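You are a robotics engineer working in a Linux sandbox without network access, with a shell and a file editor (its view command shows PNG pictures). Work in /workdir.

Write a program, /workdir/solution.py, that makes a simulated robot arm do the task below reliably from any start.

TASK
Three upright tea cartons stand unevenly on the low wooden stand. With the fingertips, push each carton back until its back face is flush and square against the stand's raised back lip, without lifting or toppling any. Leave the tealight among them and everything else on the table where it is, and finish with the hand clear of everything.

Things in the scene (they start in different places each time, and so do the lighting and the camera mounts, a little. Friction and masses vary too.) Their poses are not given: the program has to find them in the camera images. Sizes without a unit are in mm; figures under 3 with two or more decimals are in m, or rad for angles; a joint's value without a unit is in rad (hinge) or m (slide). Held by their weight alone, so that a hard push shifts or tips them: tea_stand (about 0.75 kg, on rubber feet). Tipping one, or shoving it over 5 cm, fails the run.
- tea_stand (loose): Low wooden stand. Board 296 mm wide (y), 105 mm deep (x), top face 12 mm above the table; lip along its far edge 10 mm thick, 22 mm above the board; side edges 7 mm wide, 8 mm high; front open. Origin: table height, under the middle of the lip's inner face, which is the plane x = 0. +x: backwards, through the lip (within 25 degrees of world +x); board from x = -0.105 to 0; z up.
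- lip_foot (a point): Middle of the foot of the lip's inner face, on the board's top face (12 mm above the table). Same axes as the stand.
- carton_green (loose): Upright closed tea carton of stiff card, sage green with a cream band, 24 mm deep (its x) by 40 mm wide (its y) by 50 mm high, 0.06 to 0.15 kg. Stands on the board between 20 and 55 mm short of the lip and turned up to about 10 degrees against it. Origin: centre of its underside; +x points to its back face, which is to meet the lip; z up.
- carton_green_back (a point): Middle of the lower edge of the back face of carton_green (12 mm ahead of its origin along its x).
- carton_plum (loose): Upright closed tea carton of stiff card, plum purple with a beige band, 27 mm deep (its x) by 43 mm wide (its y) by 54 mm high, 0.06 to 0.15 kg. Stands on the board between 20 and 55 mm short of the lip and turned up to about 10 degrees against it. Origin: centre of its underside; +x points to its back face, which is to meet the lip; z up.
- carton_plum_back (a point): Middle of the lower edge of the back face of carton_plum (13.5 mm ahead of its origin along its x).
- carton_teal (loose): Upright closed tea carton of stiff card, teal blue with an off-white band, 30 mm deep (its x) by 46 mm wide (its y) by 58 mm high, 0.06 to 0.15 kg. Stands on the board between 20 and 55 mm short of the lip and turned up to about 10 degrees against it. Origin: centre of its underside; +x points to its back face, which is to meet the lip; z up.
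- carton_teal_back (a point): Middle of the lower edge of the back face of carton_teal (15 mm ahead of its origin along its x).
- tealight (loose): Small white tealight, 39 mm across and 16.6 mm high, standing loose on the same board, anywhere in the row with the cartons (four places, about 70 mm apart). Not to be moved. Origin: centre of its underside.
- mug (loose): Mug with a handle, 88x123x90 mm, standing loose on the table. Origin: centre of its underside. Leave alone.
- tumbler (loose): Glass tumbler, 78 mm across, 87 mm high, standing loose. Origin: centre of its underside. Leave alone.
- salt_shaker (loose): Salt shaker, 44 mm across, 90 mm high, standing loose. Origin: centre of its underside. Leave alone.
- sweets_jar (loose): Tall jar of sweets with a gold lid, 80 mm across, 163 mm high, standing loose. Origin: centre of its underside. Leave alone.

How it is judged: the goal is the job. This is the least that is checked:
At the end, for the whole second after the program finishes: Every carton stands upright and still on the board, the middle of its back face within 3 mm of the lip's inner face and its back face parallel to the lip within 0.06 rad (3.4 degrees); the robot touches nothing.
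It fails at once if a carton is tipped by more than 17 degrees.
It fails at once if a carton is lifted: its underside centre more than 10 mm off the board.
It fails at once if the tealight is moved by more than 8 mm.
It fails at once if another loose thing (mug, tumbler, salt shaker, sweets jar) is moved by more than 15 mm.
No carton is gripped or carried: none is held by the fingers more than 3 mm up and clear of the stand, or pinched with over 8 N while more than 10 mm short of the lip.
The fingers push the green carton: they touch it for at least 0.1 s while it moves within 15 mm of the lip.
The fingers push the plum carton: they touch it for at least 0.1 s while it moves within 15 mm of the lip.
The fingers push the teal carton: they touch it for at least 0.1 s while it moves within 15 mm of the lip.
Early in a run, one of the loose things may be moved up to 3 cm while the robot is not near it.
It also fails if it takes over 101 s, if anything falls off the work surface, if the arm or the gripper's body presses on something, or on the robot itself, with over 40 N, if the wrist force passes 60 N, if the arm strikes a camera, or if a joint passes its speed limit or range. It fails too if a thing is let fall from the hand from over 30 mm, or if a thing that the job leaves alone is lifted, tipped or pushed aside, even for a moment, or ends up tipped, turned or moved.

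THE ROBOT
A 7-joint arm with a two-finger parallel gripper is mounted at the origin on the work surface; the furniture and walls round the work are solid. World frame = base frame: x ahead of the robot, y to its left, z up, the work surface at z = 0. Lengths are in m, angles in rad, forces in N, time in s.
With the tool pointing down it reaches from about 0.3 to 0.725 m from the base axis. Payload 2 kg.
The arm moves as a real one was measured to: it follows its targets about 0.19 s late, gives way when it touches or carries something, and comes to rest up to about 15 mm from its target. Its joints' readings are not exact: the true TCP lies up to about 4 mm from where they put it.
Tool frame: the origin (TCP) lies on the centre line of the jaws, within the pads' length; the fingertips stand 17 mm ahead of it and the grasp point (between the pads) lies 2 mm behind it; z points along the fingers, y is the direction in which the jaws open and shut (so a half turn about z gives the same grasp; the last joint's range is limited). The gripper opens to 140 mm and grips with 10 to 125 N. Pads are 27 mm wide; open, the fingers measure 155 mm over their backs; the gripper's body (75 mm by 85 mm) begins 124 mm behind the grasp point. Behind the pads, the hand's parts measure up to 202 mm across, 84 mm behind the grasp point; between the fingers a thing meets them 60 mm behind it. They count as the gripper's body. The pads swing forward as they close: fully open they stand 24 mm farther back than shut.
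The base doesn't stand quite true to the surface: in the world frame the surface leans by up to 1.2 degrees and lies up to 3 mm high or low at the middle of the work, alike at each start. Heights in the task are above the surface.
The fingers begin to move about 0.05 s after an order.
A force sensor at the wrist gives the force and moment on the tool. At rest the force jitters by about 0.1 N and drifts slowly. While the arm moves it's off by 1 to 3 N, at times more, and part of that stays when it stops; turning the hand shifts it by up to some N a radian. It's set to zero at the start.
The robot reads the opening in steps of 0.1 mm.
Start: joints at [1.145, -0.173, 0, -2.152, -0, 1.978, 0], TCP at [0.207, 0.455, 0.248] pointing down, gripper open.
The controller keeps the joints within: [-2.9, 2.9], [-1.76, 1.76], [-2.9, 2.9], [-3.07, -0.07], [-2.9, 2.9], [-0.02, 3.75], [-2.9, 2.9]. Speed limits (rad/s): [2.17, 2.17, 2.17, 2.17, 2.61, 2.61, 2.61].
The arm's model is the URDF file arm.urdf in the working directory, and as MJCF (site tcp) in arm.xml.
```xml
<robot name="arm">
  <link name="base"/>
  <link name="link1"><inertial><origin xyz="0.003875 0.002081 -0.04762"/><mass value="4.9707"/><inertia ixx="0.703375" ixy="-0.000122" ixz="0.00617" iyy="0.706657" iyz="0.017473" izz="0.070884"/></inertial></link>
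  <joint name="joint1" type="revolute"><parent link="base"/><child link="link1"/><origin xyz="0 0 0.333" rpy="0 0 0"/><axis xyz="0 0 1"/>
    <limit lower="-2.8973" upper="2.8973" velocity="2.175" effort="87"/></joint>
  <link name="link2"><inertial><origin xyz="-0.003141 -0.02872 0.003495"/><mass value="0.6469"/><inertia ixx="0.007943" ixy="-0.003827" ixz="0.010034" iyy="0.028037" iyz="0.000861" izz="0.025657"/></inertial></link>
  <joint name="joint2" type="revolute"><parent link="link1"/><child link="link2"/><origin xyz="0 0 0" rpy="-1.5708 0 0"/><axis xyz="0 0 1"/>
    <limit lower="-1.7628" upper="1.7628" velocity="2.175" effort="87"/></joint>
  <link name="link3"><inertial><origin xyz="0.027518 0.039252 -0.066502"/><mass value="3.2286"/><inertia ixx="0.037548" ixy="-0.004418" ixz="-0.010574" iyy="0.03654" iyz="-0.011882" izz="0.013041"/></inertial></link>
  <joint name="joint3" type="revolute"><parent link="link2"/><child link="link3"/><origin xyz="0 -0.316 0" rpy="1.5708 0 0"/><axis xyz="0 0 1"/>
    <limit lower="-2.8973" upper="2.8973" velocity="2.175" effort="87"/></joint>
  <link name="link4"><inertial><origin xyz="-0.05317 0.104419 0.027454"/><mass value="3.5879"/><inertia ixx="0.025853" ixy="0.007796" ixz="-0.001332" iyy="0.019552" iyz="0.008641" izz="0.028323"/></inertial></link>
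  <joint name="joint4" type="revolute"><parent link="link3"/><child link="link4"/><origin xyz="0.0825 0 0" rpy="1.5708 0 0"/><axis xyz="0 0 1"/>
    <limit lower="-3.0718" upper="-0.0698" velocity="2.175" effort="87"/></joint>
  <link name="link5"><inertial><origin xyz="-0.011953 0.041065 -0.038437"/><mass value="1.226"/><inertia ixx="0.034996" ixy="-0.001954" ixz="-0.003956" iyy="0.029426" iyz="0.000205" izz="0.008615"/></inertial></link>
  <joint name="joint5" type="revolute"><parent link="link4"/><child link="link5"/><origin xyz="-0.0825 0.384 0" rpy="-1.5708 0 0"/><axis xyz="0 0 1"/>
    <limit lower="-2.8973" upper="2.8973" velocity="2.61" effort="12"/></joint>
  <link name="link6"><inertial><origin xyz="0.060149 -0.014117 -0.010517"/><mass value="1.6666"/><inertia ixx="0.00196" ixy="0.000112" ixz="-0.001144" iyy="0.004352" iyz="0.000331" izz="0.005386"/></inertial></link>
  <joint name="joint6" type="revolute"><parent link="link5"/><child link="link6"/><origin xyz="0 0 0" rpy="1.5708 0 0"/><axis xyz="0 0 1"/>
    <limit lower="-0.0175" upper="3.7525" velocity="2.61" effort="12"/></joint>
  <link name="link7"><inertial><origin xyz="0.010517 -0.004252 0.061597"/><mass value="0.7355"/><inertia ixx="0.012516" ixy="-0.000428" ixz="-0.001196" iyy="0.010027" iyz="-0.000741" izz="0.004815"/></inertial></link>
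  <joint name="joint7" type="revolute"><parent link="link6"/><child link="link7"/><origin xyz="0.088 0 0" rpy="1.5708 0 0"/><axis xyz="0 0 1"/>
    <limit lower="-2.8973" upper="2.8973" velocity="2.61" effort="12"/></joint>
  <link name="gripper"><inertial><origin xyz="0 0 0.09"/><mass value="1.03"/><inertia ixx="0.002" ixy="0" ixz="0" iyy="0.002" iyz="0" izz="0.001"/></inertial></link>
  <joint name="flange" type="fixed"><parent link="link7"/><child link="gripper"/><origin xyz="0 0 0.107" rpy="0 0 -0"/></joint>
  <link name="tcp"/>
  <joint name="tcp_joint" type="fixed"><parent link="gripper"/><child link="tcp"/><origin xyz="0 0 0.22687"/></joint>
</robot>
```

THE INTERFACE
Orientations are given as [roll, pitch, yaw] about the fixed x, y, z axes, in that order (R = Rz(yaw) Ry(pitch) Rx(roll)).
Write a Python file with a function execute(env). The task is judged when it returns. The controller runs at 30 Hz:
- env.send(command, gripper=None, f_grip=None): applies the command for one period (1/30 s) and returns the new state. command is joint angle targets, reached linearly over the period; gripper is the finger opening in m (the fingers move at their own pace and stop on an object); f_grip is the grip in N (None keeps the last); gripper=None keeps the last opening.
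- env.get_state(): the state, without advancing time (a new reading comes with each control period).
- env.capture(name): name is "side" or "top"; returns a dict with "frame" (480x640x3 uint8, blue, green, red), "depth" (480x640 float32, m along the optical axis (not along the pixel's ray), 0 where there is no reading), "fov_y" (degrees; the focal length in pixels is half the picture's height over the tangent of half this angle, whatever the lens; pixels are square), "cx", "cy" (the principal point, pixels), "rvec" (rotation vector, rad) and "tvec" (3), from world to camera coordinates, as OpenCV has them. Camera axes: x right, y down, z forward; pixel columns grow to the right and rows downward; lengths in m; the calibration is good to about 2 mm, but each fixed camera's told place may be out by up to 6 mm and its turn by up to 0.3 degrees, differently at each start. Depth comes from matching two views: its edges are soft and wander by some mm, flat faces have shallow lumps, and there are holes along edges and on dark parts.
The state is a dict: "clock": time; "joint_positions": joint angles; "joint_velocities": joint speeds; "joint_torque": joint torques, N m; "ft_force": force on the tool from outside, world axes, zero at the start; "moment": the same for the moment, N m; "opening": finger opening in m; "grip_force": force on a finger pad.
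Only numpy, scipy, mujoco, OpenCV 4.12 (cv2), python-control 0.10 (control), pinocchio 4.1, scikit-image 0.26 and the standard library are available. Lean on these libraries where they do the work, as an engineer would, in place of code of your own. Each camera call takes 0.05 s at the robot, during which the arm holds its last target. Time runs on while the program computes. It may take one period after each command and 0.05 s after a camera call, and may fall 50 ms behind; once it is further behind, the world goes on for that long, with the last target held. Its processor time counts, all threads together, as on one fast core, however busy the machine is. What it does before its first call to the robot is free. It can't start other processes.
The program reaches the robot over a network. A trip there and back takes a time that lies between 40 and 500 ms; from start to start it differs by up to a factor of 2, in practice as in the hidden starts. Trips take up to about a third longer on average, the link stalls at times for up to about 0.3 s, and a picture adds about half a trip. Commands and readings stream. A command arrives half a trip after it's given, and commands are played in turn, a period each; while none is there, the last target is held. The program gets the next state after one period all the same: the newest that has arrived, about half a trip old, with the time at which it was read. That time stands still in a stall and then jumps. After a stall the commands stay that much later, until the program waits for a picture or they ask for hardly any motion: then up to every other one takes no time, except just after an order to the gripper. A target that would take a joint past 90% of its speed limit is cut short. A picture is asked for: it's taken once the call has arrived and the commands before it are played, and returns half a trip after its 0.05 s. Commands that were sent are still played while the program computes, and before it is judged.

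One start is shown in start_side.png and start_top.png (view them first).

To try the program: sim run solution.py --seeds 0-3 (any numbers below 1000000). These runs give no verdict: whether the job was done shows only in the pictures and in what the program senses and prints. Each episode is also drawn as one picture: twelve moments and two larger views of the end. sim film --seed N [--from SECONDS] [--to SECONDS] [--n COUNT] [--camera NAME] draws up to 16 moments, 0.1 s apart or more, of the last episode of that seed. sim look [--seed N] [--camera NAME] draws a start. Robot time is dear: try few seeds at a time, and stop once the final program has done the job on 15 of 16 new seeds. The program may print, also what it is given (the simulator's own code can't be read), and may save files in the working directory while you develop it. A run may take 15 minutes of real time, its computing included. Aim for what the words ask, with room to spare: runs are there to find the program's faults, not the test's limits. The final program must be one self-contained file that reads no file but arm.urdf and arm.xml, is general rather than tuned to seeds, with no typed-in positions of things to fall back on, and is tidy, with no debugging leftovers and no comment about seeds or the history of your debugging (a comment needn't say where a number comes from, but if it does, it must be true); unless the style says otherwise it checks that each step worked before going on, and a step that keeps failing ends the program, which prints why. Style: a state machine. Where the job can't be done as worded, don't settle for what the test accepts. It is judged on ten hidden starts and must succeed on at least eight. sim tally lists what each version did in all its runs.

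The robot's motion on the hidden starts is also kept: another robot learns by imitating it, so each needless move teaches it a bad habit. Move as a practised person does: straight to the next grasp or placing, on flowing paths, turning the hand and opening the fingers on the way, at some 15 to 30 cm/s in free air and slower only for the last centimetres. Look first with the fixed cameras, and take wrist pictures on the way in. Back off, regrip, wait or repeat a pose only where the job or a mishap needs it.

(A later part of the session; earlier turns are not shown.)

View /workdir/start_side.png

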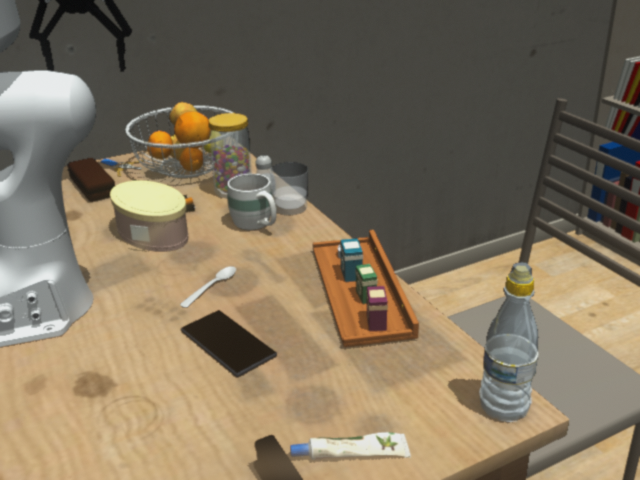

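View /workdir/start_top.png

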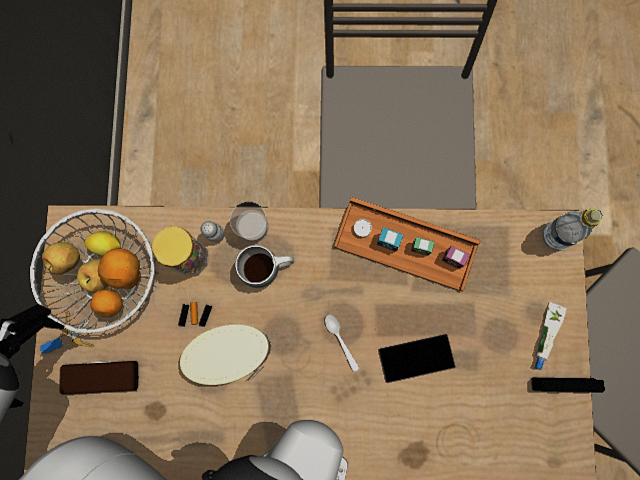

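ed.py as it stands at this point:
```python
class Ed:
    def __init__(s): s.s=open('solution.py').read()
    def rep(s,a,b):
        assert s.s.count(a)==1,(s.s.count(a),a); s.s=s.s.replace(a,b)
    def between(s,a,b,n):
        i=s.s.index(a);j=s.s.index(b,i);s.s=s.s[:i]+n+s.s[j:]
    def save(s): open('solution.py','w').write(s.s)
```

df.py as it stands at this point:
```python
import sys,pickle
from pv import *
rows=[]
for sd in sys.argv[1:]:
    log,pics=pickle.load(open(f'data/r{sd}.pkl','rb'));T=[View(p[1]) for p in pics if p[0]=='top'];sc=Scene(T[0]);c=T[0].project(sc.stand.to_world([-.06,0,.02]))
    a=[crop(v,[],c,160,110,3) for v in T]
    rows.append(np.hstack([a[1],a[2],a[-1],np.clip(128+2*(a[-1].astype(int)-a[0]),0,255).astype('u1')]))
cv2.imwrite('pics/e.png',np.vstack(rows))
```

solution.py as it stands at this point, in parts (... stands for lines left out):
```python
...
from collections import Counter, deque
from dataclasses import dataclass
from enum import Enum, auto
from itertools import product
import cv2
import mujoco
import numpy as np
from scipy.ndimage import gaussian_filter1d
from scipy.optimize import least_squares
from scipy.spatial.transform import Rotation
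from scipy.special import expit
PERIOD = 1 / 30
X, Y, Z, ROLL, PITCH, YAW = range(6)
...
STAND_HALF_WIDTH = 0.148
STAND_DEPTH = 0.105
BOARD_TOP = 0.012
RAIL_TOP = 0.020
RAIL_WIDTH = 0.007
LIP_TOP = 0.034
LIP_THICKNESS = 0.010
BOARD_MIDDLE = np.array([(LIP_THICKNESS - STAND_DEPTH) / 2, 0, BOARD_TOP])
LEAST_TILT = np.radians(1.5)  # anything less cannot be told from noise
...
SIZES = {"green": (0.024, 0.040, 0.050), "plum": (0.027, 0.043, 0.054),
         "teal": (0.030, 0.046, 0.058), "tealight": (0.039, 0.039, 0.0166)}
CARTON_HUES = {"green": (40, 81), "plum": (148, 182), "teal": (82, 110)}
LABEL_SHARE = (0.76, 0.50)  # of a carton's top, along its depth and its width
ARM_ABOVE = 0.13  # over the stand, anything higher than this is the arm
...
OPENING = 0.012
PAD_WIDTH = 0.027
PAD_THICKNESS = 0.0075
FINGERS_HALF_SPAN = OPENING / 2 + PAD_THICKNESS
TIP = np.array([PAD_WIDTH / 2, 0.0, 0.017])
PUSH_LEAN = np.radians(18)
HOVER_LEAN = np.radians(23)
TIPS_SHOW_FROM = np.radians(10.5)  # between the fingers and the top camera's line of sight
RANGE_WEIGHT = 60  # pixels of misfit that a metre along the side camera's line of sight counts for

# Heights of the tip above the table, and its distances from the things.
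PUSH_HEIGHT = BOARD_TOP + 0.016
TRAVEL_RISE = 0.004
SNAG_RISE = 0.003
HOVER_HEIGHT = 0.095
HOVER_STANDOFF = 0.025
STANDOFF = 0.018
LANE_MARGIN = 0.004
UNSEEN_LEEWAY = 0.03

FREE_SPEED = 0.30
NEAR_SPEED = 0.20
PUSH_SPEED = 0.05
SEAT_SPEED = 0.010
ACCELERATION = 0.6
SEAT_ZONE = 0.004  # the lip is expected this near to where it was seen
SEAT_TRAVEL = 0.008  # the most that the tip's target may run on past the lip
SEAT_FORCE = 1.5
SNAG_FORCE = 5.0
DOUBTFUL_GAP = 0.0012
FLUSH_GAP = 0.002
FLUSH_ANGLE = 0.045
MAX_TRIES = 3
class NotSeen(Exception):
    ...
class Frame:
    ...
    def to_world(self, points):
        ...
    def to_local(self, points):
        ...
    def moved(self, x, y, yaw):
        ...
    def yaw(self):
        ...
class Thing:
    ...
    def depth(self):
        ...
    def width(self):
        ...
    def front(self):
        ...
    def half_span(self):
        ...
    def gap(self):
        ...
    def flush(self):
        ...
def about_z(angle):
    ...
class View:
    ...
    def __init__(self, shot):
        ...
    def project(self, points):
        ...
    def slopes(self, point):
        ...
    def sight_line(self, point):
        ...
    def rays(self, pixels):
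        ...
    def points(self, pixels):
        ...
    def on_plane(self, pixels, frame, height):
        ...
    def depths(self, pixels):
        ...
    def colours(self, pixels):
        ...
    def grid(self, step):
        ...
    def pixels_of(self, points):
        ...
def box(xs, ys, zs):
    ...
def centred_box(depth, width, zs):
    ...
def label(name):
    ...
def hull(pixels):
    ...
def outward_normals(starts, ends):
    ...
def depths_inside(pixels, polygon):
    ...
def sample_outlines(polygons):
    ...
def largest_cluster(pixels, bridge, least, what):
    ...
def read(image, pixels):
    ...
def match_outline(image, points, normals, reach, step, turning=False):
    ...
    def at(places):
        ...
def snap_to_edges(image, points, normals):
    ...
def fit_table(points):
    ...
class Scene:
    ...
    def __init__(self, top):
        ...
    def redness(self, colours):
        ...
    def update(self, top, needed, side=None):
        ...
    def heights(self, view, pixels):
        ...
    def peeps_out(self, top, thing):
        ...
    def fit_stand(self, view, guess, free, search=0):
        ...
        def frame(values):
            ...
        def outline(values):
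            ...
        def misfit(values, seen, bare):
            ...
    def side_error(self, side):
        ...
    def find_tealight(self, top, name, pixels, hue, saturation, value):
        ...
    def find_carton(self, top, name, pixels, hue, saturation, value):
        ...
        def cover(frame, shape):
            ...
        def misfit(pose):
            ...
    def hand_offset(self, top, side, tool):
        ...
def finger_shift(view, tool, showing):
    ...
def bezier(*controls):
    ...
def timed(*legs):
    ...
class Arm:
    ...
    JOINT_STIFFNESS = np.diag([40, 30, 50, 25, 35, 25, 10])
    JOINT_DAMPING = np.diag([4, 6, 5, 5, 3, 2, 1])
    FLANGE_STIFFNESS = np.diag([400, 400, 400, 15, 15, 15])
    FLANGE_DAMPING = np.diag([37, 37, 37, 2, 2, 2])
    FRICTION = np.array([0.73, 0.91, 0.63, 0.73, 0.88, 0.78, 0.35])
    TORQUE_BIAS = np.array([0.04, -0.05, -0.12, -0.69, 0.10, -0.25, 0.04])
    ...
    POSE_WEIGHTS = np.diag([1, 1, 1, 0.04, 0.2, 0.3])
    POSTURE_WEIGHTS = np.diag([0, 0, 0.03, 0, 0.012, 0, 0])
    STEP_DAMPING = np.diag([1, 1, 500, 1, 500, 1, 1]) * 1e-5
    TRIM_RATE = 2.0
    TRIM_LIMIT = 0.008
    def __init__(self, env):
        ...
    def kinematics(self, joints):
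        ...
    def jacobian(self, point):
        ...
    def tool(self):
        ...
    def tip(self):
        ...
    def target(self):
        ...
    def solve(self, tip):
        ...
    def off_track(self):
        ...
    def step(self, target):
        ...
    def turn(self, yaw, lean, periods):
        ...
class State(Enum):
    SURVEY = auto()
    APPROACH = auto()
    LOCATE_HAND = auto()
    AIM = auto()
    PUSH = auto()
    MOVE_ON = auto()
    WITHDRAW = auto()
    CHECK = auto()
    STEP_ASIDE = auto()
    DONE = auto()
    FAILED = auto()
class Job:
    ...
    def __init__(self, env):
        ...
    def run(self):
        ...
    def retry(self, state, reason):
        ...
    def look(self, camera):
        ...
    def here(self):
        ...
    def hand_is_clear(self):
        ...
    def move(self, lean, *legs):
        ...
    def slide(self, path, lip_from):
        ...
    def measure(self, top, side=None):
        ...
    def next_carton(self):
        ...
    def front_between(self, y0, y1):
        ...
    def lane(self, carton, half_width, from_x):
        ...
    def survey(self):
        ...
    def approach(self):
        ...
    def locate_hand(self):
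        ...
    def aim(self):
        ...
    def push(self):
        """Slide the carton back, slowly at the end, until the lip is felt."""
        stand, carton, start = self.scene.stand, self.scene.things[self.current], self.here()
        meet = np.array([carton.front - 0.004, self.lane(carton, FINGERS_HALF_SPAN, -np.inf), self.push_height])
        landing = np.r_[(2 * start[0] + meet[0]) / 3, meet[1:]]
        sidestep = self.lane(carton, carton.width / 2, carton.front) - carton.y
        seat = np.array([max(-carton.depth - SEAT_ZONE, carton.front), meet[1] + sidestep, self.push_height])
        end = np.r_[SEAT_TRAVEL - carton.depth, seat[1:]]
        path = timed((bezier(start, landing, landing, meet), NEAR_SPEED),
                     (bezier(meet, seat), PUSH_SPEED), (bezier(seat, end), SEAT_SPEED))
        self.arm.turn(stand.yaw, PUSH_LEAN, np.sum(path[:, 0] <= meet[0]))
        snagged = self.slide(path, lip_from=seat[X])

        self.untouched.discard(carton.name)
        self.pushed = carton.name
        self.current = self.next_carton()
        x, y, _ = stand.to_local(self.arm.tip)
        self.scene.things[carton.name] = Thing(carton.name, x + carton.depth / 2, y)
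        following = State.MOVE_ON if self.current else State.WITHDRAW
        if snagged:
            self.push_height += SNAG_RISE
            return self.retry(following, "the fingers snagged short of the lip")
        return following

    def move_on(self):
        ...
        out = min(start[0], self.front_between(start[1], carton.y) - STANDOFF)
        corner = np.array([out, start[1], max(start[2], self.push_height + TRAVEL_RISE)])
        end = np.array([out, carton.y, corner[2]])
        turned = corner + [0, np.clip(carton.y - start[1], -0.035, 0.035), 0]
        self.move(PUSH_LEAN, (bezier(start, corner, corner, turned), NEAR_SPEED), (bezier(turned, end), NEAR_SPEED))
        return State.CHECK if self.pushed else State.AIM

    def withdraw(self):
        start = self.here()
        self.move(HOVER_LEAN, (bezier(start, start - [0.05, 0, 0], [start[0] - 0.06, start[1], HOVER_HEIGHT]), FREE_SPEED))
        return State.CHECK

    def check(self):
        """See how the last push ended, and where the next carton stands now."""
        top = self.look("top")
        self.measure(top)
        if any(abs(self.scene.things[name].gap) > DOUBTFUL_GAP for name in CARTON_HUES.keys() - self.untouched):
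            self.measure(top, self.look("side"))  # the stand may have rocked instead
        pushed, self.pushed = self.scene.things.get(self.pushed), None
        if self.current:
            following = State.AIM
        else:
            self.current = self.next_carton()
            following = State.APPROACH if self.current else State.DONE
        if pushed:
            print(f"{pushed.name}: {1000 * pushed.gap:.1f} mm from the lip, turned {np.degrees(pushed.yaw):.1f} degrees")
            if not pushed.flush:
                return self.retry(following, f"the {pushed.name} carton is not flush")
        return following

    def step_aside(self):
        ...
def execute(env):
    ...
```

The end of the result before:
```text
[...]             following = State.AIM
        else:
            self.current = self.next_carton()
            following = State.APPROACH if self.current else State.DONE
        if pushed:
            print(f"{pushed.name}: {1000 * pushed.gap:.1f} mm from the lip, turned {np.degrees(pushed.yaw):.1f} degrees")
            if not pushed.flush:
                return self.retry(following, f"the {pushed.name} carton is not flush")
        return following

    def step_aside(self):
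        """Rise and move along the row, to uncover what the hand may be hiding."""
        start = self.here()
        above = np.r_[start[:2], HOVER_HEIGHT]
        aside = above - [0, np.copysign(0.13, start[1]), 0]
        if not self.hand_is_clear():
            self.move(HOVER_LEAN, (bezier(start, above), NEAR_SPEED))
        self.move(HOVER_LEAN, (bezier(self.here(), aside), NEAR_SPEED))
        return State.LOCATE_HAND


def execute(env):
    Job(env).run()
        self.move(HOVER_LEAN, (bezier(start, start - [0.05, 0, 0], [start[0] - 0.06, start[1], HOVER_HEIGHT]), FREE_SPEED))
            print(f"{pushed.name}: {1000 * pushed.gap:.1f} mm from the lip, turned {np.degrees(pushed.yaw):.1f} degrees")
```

```bash
cd /workdir; python - <<'E'
from ed import Ed
import re
e=Ed()
e.rep("HOVER_HEIGHT = 0.095","HOVER_HEIGHT = 0.10")
e.rep("        self.move(HOVER_LEAN, (bezier(start, start - [0.05, 0, 0], [start[0] - 0.06, start[1], HOVER_HEIGHT]), FREE_SPEED))","        clear = [start[0] - 0.06, start[1], HOVER_HEIGHT]\n        self.move(HOVER_LEAN, (bezier(start, start - [0.05, 0, 0], clear), FREE_SPEED))")
e.rep("    def withdraw(self):\n",'    def withdraw(self):\n        """Draw back from the carton before rising, so as not to lift it."""\n')
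e.rep(''' mm from the lip, turned {np''',''' mm from the lip, "\n                  f"turned {np''')
i=e.s.index("class Job");t=e.s[i:]
t=re.sub(r"(start|meet|corner|here\(\))\[([012])\]",lambda m:"%s[%s]"%(m[1],"XYZ"[int(m[2])]),t).replace("path[:, 0]","path[:, X]")
e.s=e.s[:i]+t
e.save()
E
sed -n 1,85p solution.py; awk 'length>120' solution.py; sim run solution.py --seeds 100-107 | grep -v "drawn\|printed"
cat > fin.py <<'E'
import sys,subprocess,re,cv2,numpy as np
def fr(sd,a,b):
    o=subprocess.run(f'sim film --seed {sd} --from {a} {b} --n 2 --camera top',shell=True,capture_output=True,text=True).stdout
    return cv2.imread(re.search(r'/\S+png',o)[0])
R=[]
for sd in range(int(sys.argv[1]),int(sys.argv[2])+1):
    f=fr(sd,0,'');a,b=f[:,:600],f[:,600:1200];d=np.clip(128+2*(b.astype(int)-a),0,255).astype('u1')
    z=cv2.resize(b[165:285,290:490],None,fx=2.5,fy=2.5,interpolation=cv2.INTER_CUBIC);cv2.putText(z,str(sd),(5,20),0,.7,(0,0,0),2)
    R.append(np.hstack([z,cv2.resize(d[110:350,130:490],(450,300))]))
cv2.imwrite('pics/e.png',np.vstack([np.hstack(R[i:i+2]) for i in range(0,len(R),2)]))
E
python fin.py 100 107
```

View /workdir/pics/e.png

```text
"""Push three tea cartons flush against the back lip of their stand.

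The hand leans back with its fingers slightly apart, so that the two fingertips
meet a carton low down and square it, and the top camera can see past the wrist.
Paths are planned in the stand's frame. The fingertips are located in the same
pictures as the stand, which cancels the errors of the cameras and the joints.

States: SURVEY -> APPROACH -> LOCATE_HAND -> AIM -> PUSH -> MOVE_ON -> CHECK -> AIM ...
and, after the last carton, PUSH -> WITHDRAW -> CHECK -> DONE. A carton that is not flush is
pushed again; STEP_ASIDE clears the view; the same mishap three times leads to FAILED.
"""
from collections import Counter, deque
from dataclasses import dataclass
from enum import Enum, auto
from itertools import product

import cv2
import mujoco
import numpy as np
from scipy.ndimage import gaussian_filter1d
from scipy.optimize import least_squares
from scipy.spatial.transform import Rotation
from scipy.special import expit

PERIOD = 1 / 30
X, Y, Z, ROLL, PITCH, YAW = range(6)

# The stand, in its own frame.
STAND_HALF_WIDTH = 0.148
STAND_DEPTH = 0.105
BOARD_TOP = 0.012
RAIL_TOP = 0.020
RAIL_WIDTH = 0.007
LIP_TOP = 0.034
LIP_THICKNESS = 0.010
BOARD_MIDDLE = np.array([(LIP_THICKNESS - STAND_DEPTH) / 2, 0, BOARD_TOP])
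LEAST_TILT = np.radians(1.5)  # anything less cannot be told from noise

# Depth, width and height of the things on it, and the cartons' hues (OpenCV scale).
SIZES = {"green": (0.024, 0.040, 0.050), "plum": (0.027, 0.043, 0.054),
         "teal": (0.030, 0.046, 0.058), "tealight": (0.039, 0.039, 0.0166)}
CARTON_HUES = {"green": (40, 81), "plum": (148, 182), "teal": (82, 110)}
LABEL_SHARE = (0.76, 0.50)  # of a carton's top, along its depth and its width
ARM_ABOVE = 0.13  # over the stand, anything higher than this is the arm

# The hand. The tip is the middle of the fingertips' leading edges, in the tool frame.
OPENING = 0.012
PAD_WIDTH = 0.027
PAD_THICKNESS = 0.0075
FINGERS_HALF_SPAN = OPENING / 2 + PAD_THICKNESS
TIP = np.array([PAD_WIDTH / 2, 0.0, 0.017])
PUSH_LEAN = np.radians(18)
HOVER_LEAN = np.radians(23)
TIPS_SHOW_FROM = np.radians(10.5)  # between the fingers and the top camera's line of sight
RANGE_WEIGHT = 60  # pixels of misfit that a metre along the side camera's line of sight counts for

# Heights of the tip above the table, and its distances from the things.
PUSH_HEIGHT = BOARD_TOP + 0.016
TRAVEL_RISE = 0.004
SNAG_RISE = 0.003
HOVER_HEIGHT = 0.10
HOVER_STANDOFF = 0.025
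STANDOFF = 0.018
LANE_MARGIN = 0.004
UNSEEN_LEEWAY = 0.03

FREE_SPEED = 0.30
NEAR_SPEED = 0.20
PUSH_SPEED = 0.05
SEAT_SPEED = 0.010
ACCELERATION = 0.6
SEAT_ZONE = 0.004  # the lip is expected this near to where it was seen
SEAT_TRAVEL = 0.008  # the most that the tip's target may run on past the lip
SEAT_FORCE = 1.5
SNAG_FORCE = 5.0

DOUBTFUL_GAP = 0.0012
FLUSH_GAP = 0.002
FLUSH_ANGLE = 0.045
MAX_TRIES = 3


class NotSeen(Exception):
    """Something could not be found in a picture."""

seed 100: ran (16.35 s, 0.15 s of it while the program computed)
  peaks (forces smoothed over 0.04 s; joint_speed as a share of its limit): {'wrist_N': 4.47, 'joint_speed': 0.36}
    teal: 0.4 mm from the lip, turned 0.1 degrees
    green: -0.1 mm from the lip, turned 0.3 degrees
    plum: -0.1 mm from the lip, turned -0.1 degrees
    Done: all three cartons are flush against the lip.
seed 101: ran (16.8 s, 0.06 s of it while the program computed)
  peaks (forces smoothed over 0.04 s; joint_speed as a share of its limit): {'wrist_N': 4.11, 'joint_speed': 0.41}
    plum: -0.3 mm from the lip, turned -0.0 degrees
    teal: 0.0 mm from the lip, turned 0.0 degrees
    green: -0.1 mm from the lip, turned 0.3 degrees
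    Done: all three cartons are flush against the lip.
seed 102: ran (16.51 s, 0.13 s of it while the program computed)
  peaks (forces smoothed over 0.04 s; joint_speed as a share of its limit): {'wrist_N': 4.37, 'joint_speed': 0.41}
    teal: 0.2 mm from the lip, turned -0.1 degrees
    plum: -0.1 mm from the lip, turned 0.2 degrees
    green: 0.1 mm from the lip, turned -0.5 degrees
    Done: all three cartons are flush against the lip.
seed 103: ran (17.25 s, 0.12 s of it while the program computed)
  peaks (forces smoothed over 0.04 s; joint_speed as a share of its limit): {'wrist_N': 5.83, 'joint_speed': 0.41}
    plum: -0.2 mm from the lip, turned 0.1 degrees
    teal: 0.1 mm from the lip, turned -0.4 degrees
    green: -0.1 mm from the lip, turned 0.1 degrees
    Done: all three cartons are flush against the lip.
seed 104: ran (16.66 s, 0.12 s of it while the program computed)
  peaks (forces smoothed over 0.04 s; joint_speed as a share of its limit): {'wrist_N': 3.91, 'joint_speed': 0.4}
    green: -0.5 mm from the lip, turned -0.3 degrees
    teal: -0.5 mm from the lip, turned -0.2 degrees
    plum: -0.7 mm from the lip, turned 0.3 degrees
    Done: all three cartons are flush against the lip.
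seed 105: ran (16.83 s, 0.14 s of it while the program computed)
  peaks (forces smoothed over 0.04 s; joint_speed as a share of its limit): {'wrist_N': 4.03, 'joint_speed': 0.4}
    green: -1.0 mm from the lip, turned 0.3 degrees
    teal: -1.1 mm from the lip, turned -0.1 degrees
    plum: -1.2 mm from the lip, turned 0.2 degrees
    Done: all three cartons are flush against the lip.
seed 106: ran (16.92 s, 0.12 s of it while the program computed)
  peaks (forces smoothed over 0.04 s; joint_speed as a share of its limit): {'wrist_N': 4.44, 'joint_speed': 0.38}
    teal: -0.4 mm from the lip, turned 0.2 degrees
    plum: -0.3 mm from the lip, turned 0.1 degrees
    green: -0.3 mm from the lip, turned -0.8 degrees
    Done: all three cartons are flush against the lip.
seed 107: ran (17.2 s, 0.12 s of it while the program computed)
  peaks (forces smoothed over 0.04 s; joint_speed as a share of its limit): {'wrist_N': 3.95, 'joint_speed': 0.42}
    plum: -0.1 mm from the lip, turned 0.3 degrees
    green: 0.0 mm from the lip, turned -0.1 degrees
    teal: 0.0 mm from the lip, turned -0.3 degrees
    Done: all three cartons are flush against the lip.
8 run
```

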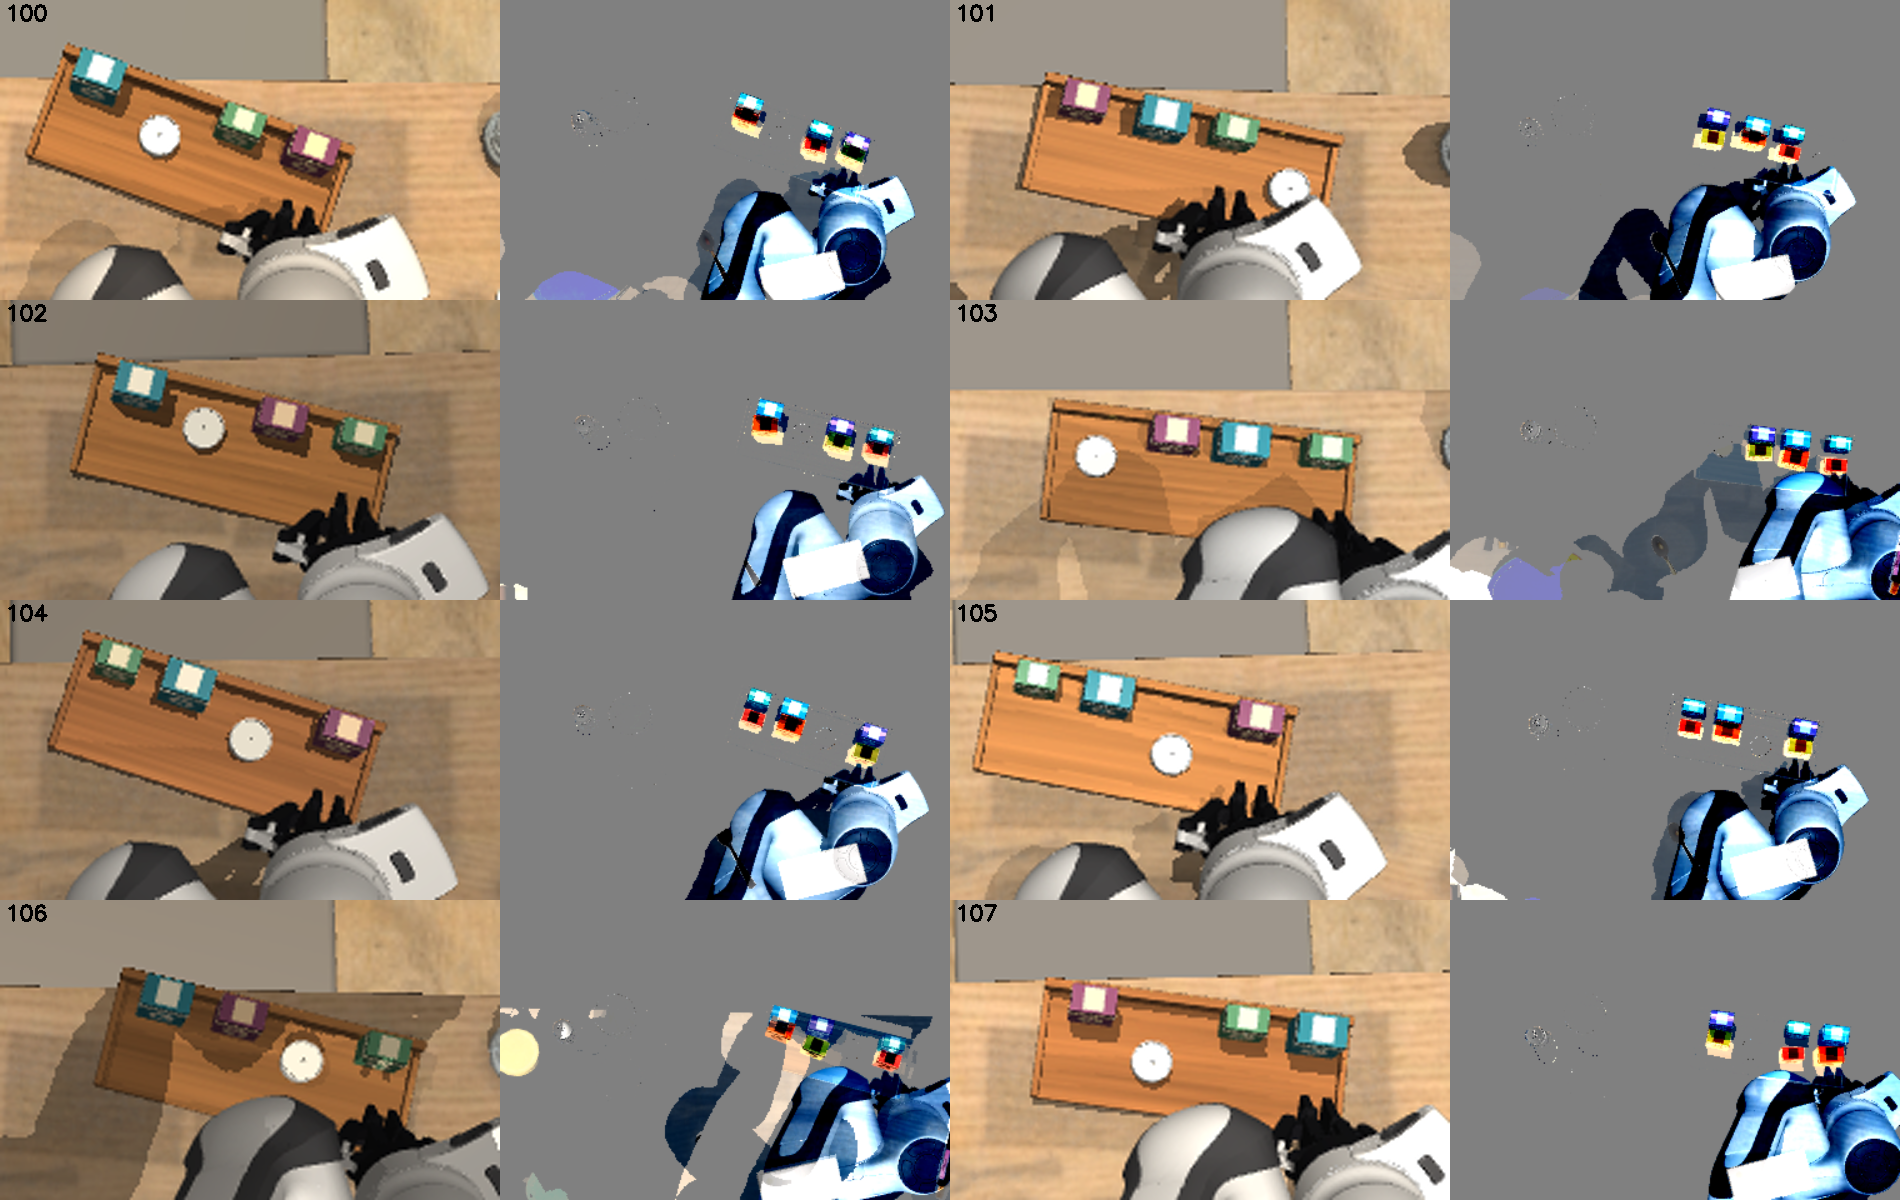

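```bash
cd /workdir; sim run solution.py --seeds 108-115 | grep -v "drawn\|printed"; python fin.py 108 115; sim film --seed 104 --from 4.8 --to 7.4 --n 12 --camera side | tee l.txt; cp $(grep -o '/[^ ]*png' l.txt) pics/p.png; sim tally
```

View /workdir/pics/e.png

View /workdir/pics/p.png

```text
seed 108: ran (16.96 s, 0.17 s of it while the program computed)
  peaks (forces smoothed over 0.04 s; joint_speed as a share of its limit): {'wrist_N': 4.51, 'joint_speed': 0.42}
    green: -0.1 mm from the lip, turned -0.2 degrees
    teal: 0.0 mm from the lip, turned -0.1 degrees
    plum: 0.3 mm from the lip, turned -0.1 degrees
    Done: all three cartons are flush against the lip.
seed 109: ran (16.92 s, 0.18 s of it while the program computed)
  peaks (forces smoothed over 0.04 s; joint_speed as a share of its limit): {'wrist_N': 4.61, 'joint_speed': 0.44}
    teal: -0.1 mm from the lip, turned 0.0 degrees
    green: -0.1 mm from the lip, turned -0.1 degrees
    plum: -0.1 mm from the lip, turned -0.0 degrees
    Done: all three cartons are flush against the lip.
seed 110: ran (17.37 s, 0.13 s of it while the program computed)
  peaks (forces smoothed over 0.04 s; joint_speed as a share of its limit): {'wrist_N': 4.91, 'joint_speed': 0.43}
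    teal: 0.1 mm from the lip, turned -0.1 degrees
    green: 0.1 mm from the lip, turned -0.3 degrees
    plum: -0.1 mm from the lip, turned -0.3 degrees
    Done: all three cartons are flush against the lip.
seed 111: ran (21.81 s, 0.34 s of it while the program computed)
  peaks (forces smoothed over 0.04 s; joint_speed as a share of its limit): {'wrist_N': 4.54, 'joint_speed': 0.42}
    Trying again: the plum carton does not look upright.
    Trying again: the hand is not lined up with the plum carton.
    plum: -1.8 mm from the lip, turned 1.3 degrees
    green: -0.4 mm from the lip, turned 0.9 degrees
    teal: -0.1 mm from the lip, turned -0.5 degrees
    Done: all three cartons are flush against the lip.
seed 112: ran (16.49 s, 0.07 s of it while the program computed)
  peaks (forces smoothed over 0.04 s; joint_speed as a share of its limit): {'wrist_N': 5.48, 'joint_speed': 0.44}
    green: -0.3 mm from the lip, turned 0.4 degrees
    teal: -0.0 mm from the lip, turned -0.3 degrees
    plum: -0.0 mm from the lip, turned -0.5 degrees
    Done: all three cartons are flush against the lip.
seed 113: ran (17.77 s, 0.13 s of it while the program computed)
  peaks (forces smoothed over 0.04 s; joint_speed as a share of its limit): {'wrist_N': 4.55, 'joint_speed': 0.43}
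    teal: 0.2 mm from the lip, turned 0.0 degrees
    plum: 0.0 mm from the lip, turned 0.1 degrees
    green: -0.3 mm from the lip, turned 0.3 degrees
    Done: all three cartons are flush against the lip.
seed 114: ran (16.65 s, 0.13 s of it while the program computed)
  peaks (forces smoothed over 0.04 s; joint_speed as a share of its limit): {'wrist_N': 4.42, 'joint_speed': 0.42}
    plum: -0.2 mm from the lip, turned 0.1 degrees
    teal: 0.1 mm from the lip, turned -0.1 degrees
    green: -0.6 mm from the lip, turned 0.3 degrees
    Done: all three cartons are flush against the lip.
seed 115: ran (17.79 s, 0.12 s of it while the program computed)
  peaks (forces smoothed over 0.04 s; joint_speed as a share of its limit): {'wrist_N': 4.44, 'joint_speed': 0.43}
    green: 0.4 mm from the lip, turned 0.1 degrees
    teal: 0.3 mm from the lip, turned -0.2 degrees
    plum: 0.1 mm from the lip, turned 0.2 degrees
    Done: all three cartons are flush against the lip.
8 run
picture: /workdir/pics/part_18_104.png
version 1, cap.py: 6 runs, on seeds 0-5; peak wrist force 0 N, highest fall 0 mm, largest shift of a thing to be left alone 0 mm
version 2, exp1.py: 1 runs, on seeds 0; peak wrist force 2 N, highest fall 0 mm, largest shift of a thing to be left alone 11 mm
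version 3, dev.py: 2 runs, on seeds 0-1; peak wrist force 6 N, highest fall 0 mm, largest shift of a thing to be left alone 0 mm
version 4, dev.py: 4 runs, on seeds 2-5; peak wrist force 6 N, highest fall 0 mm, largest shift of a thing to be left alone 0 mm
version 5, dev.py: 6 runs, on seeds 4,6-10; peak wrist force 20 N, highest fall 0 mm, largest shift of a thing to be left alone 26 mm
version 6, cap.py: 20 runs, on seeds 11-30; peak wrist force 0 N, highest fall 0 mm, largest shift of a thing to be left alone 0 mm
version 7, dev.py: 5 runs, on seeds 8,10,20,25,28; peak wrist force 5 N, highest fall 0 mm, largest shift of a thing to be left alone 0 mm
version 8, dev.py: 1 runs, on seeds 14; peak wrist force 4 N, highest fall 0 mm, largest shift of a thing to be left alone 0 mm
version 9, solution.py as it stands: 16 runs, on seeds 100-115; peak wrist force 6 N, highest fall 0 mm, largest shift of a thing to be left alone 0 mm
```

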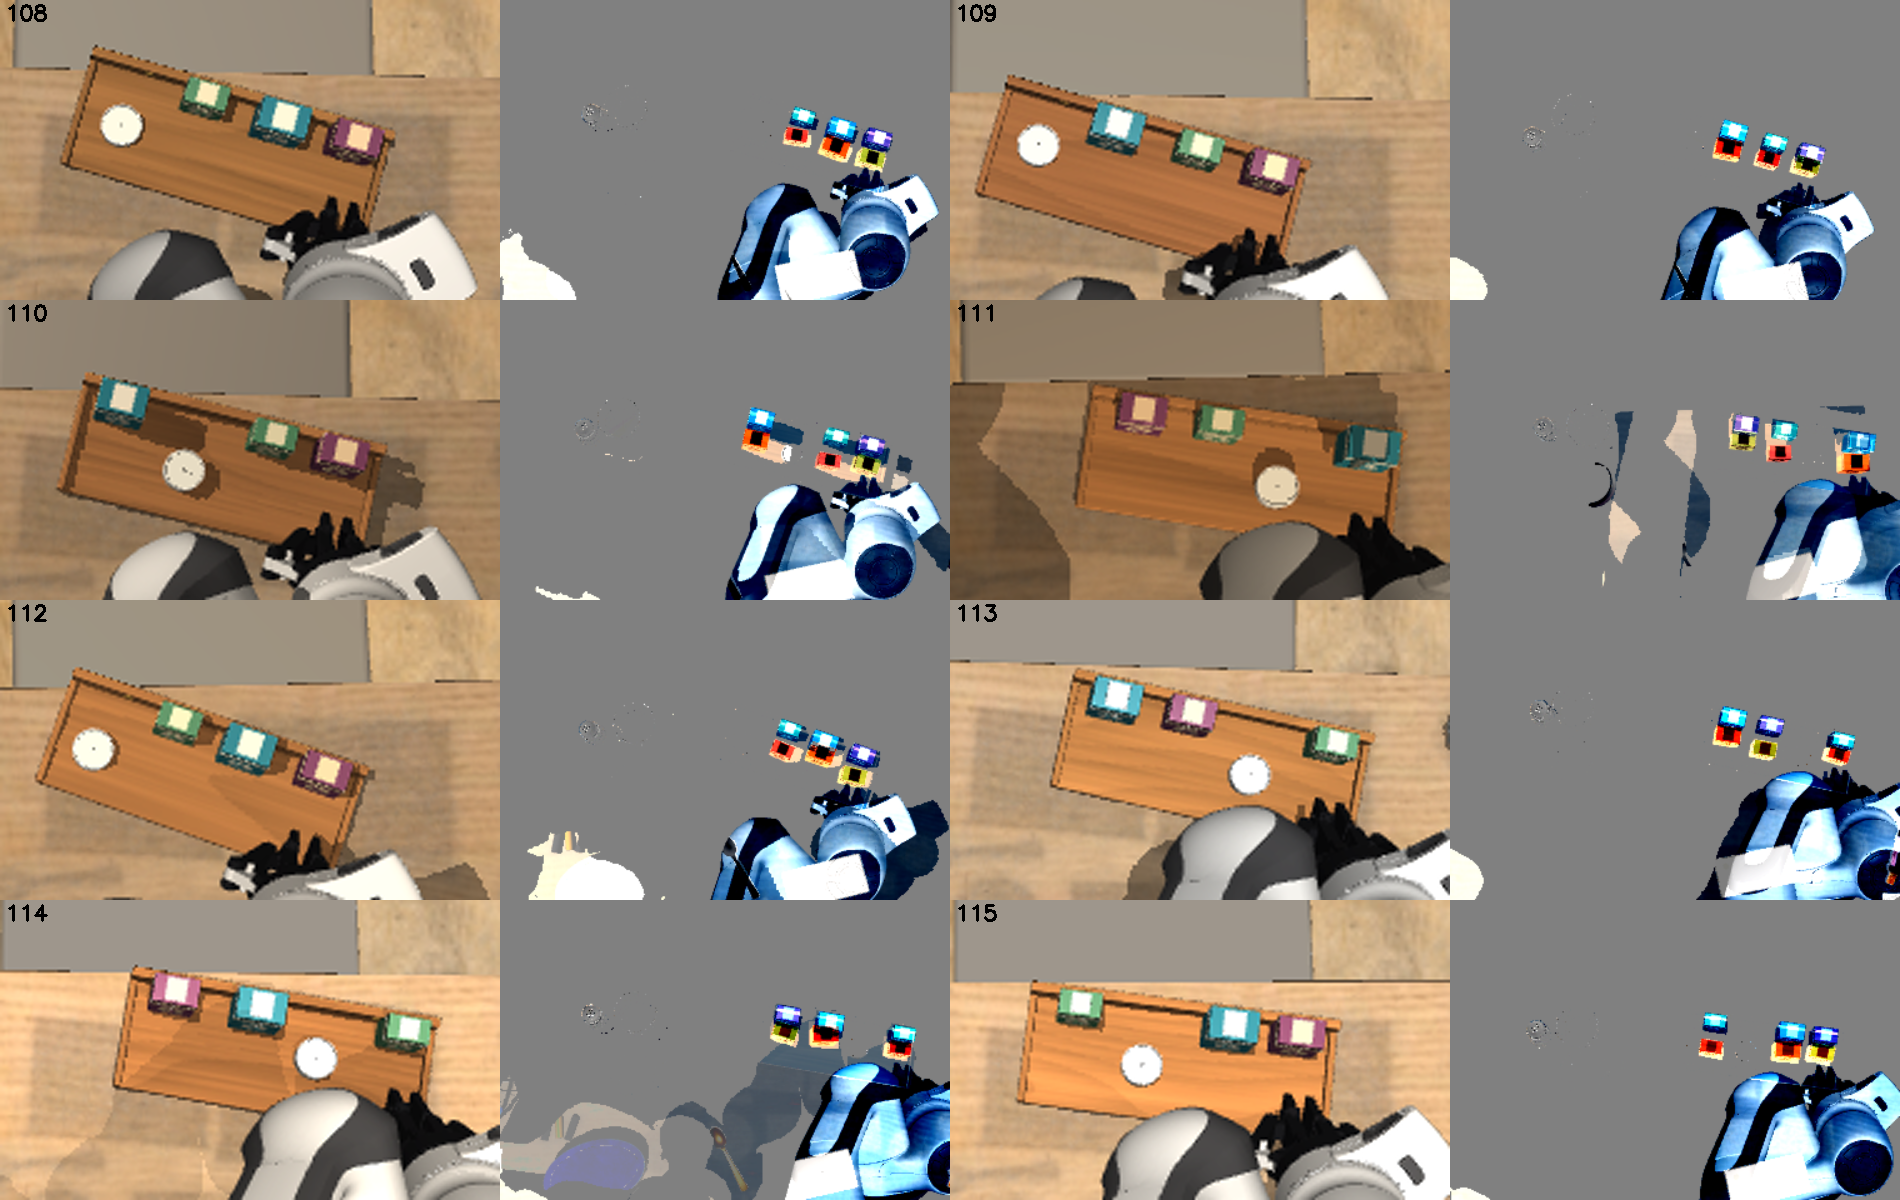

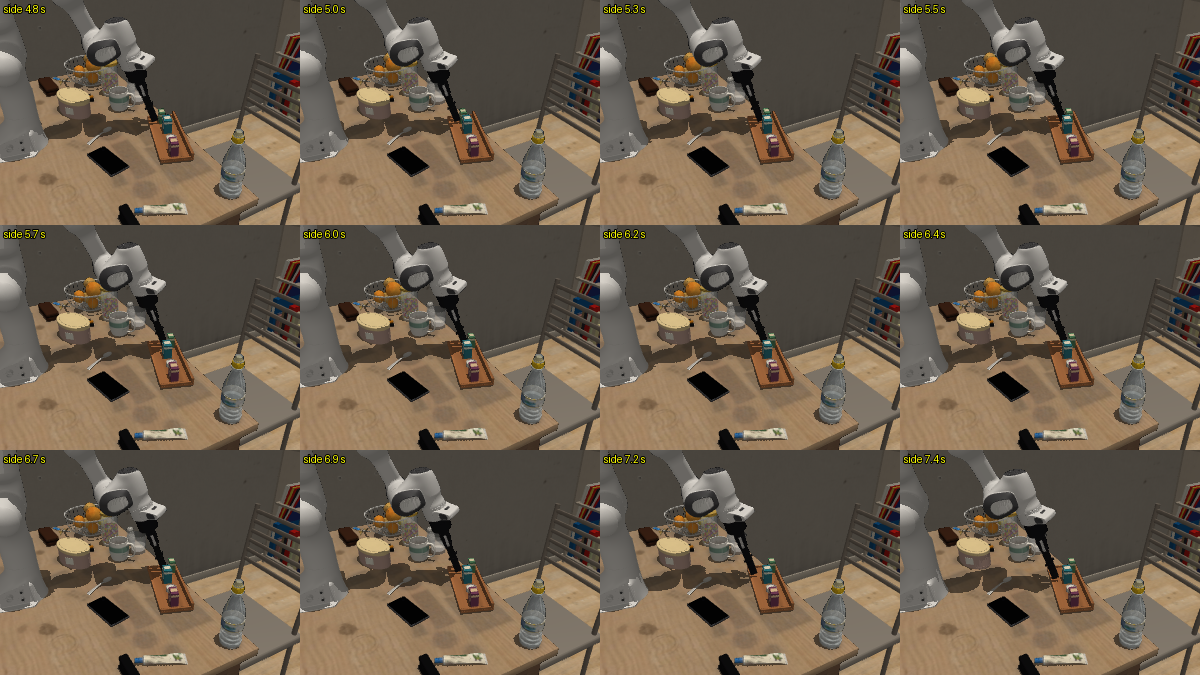

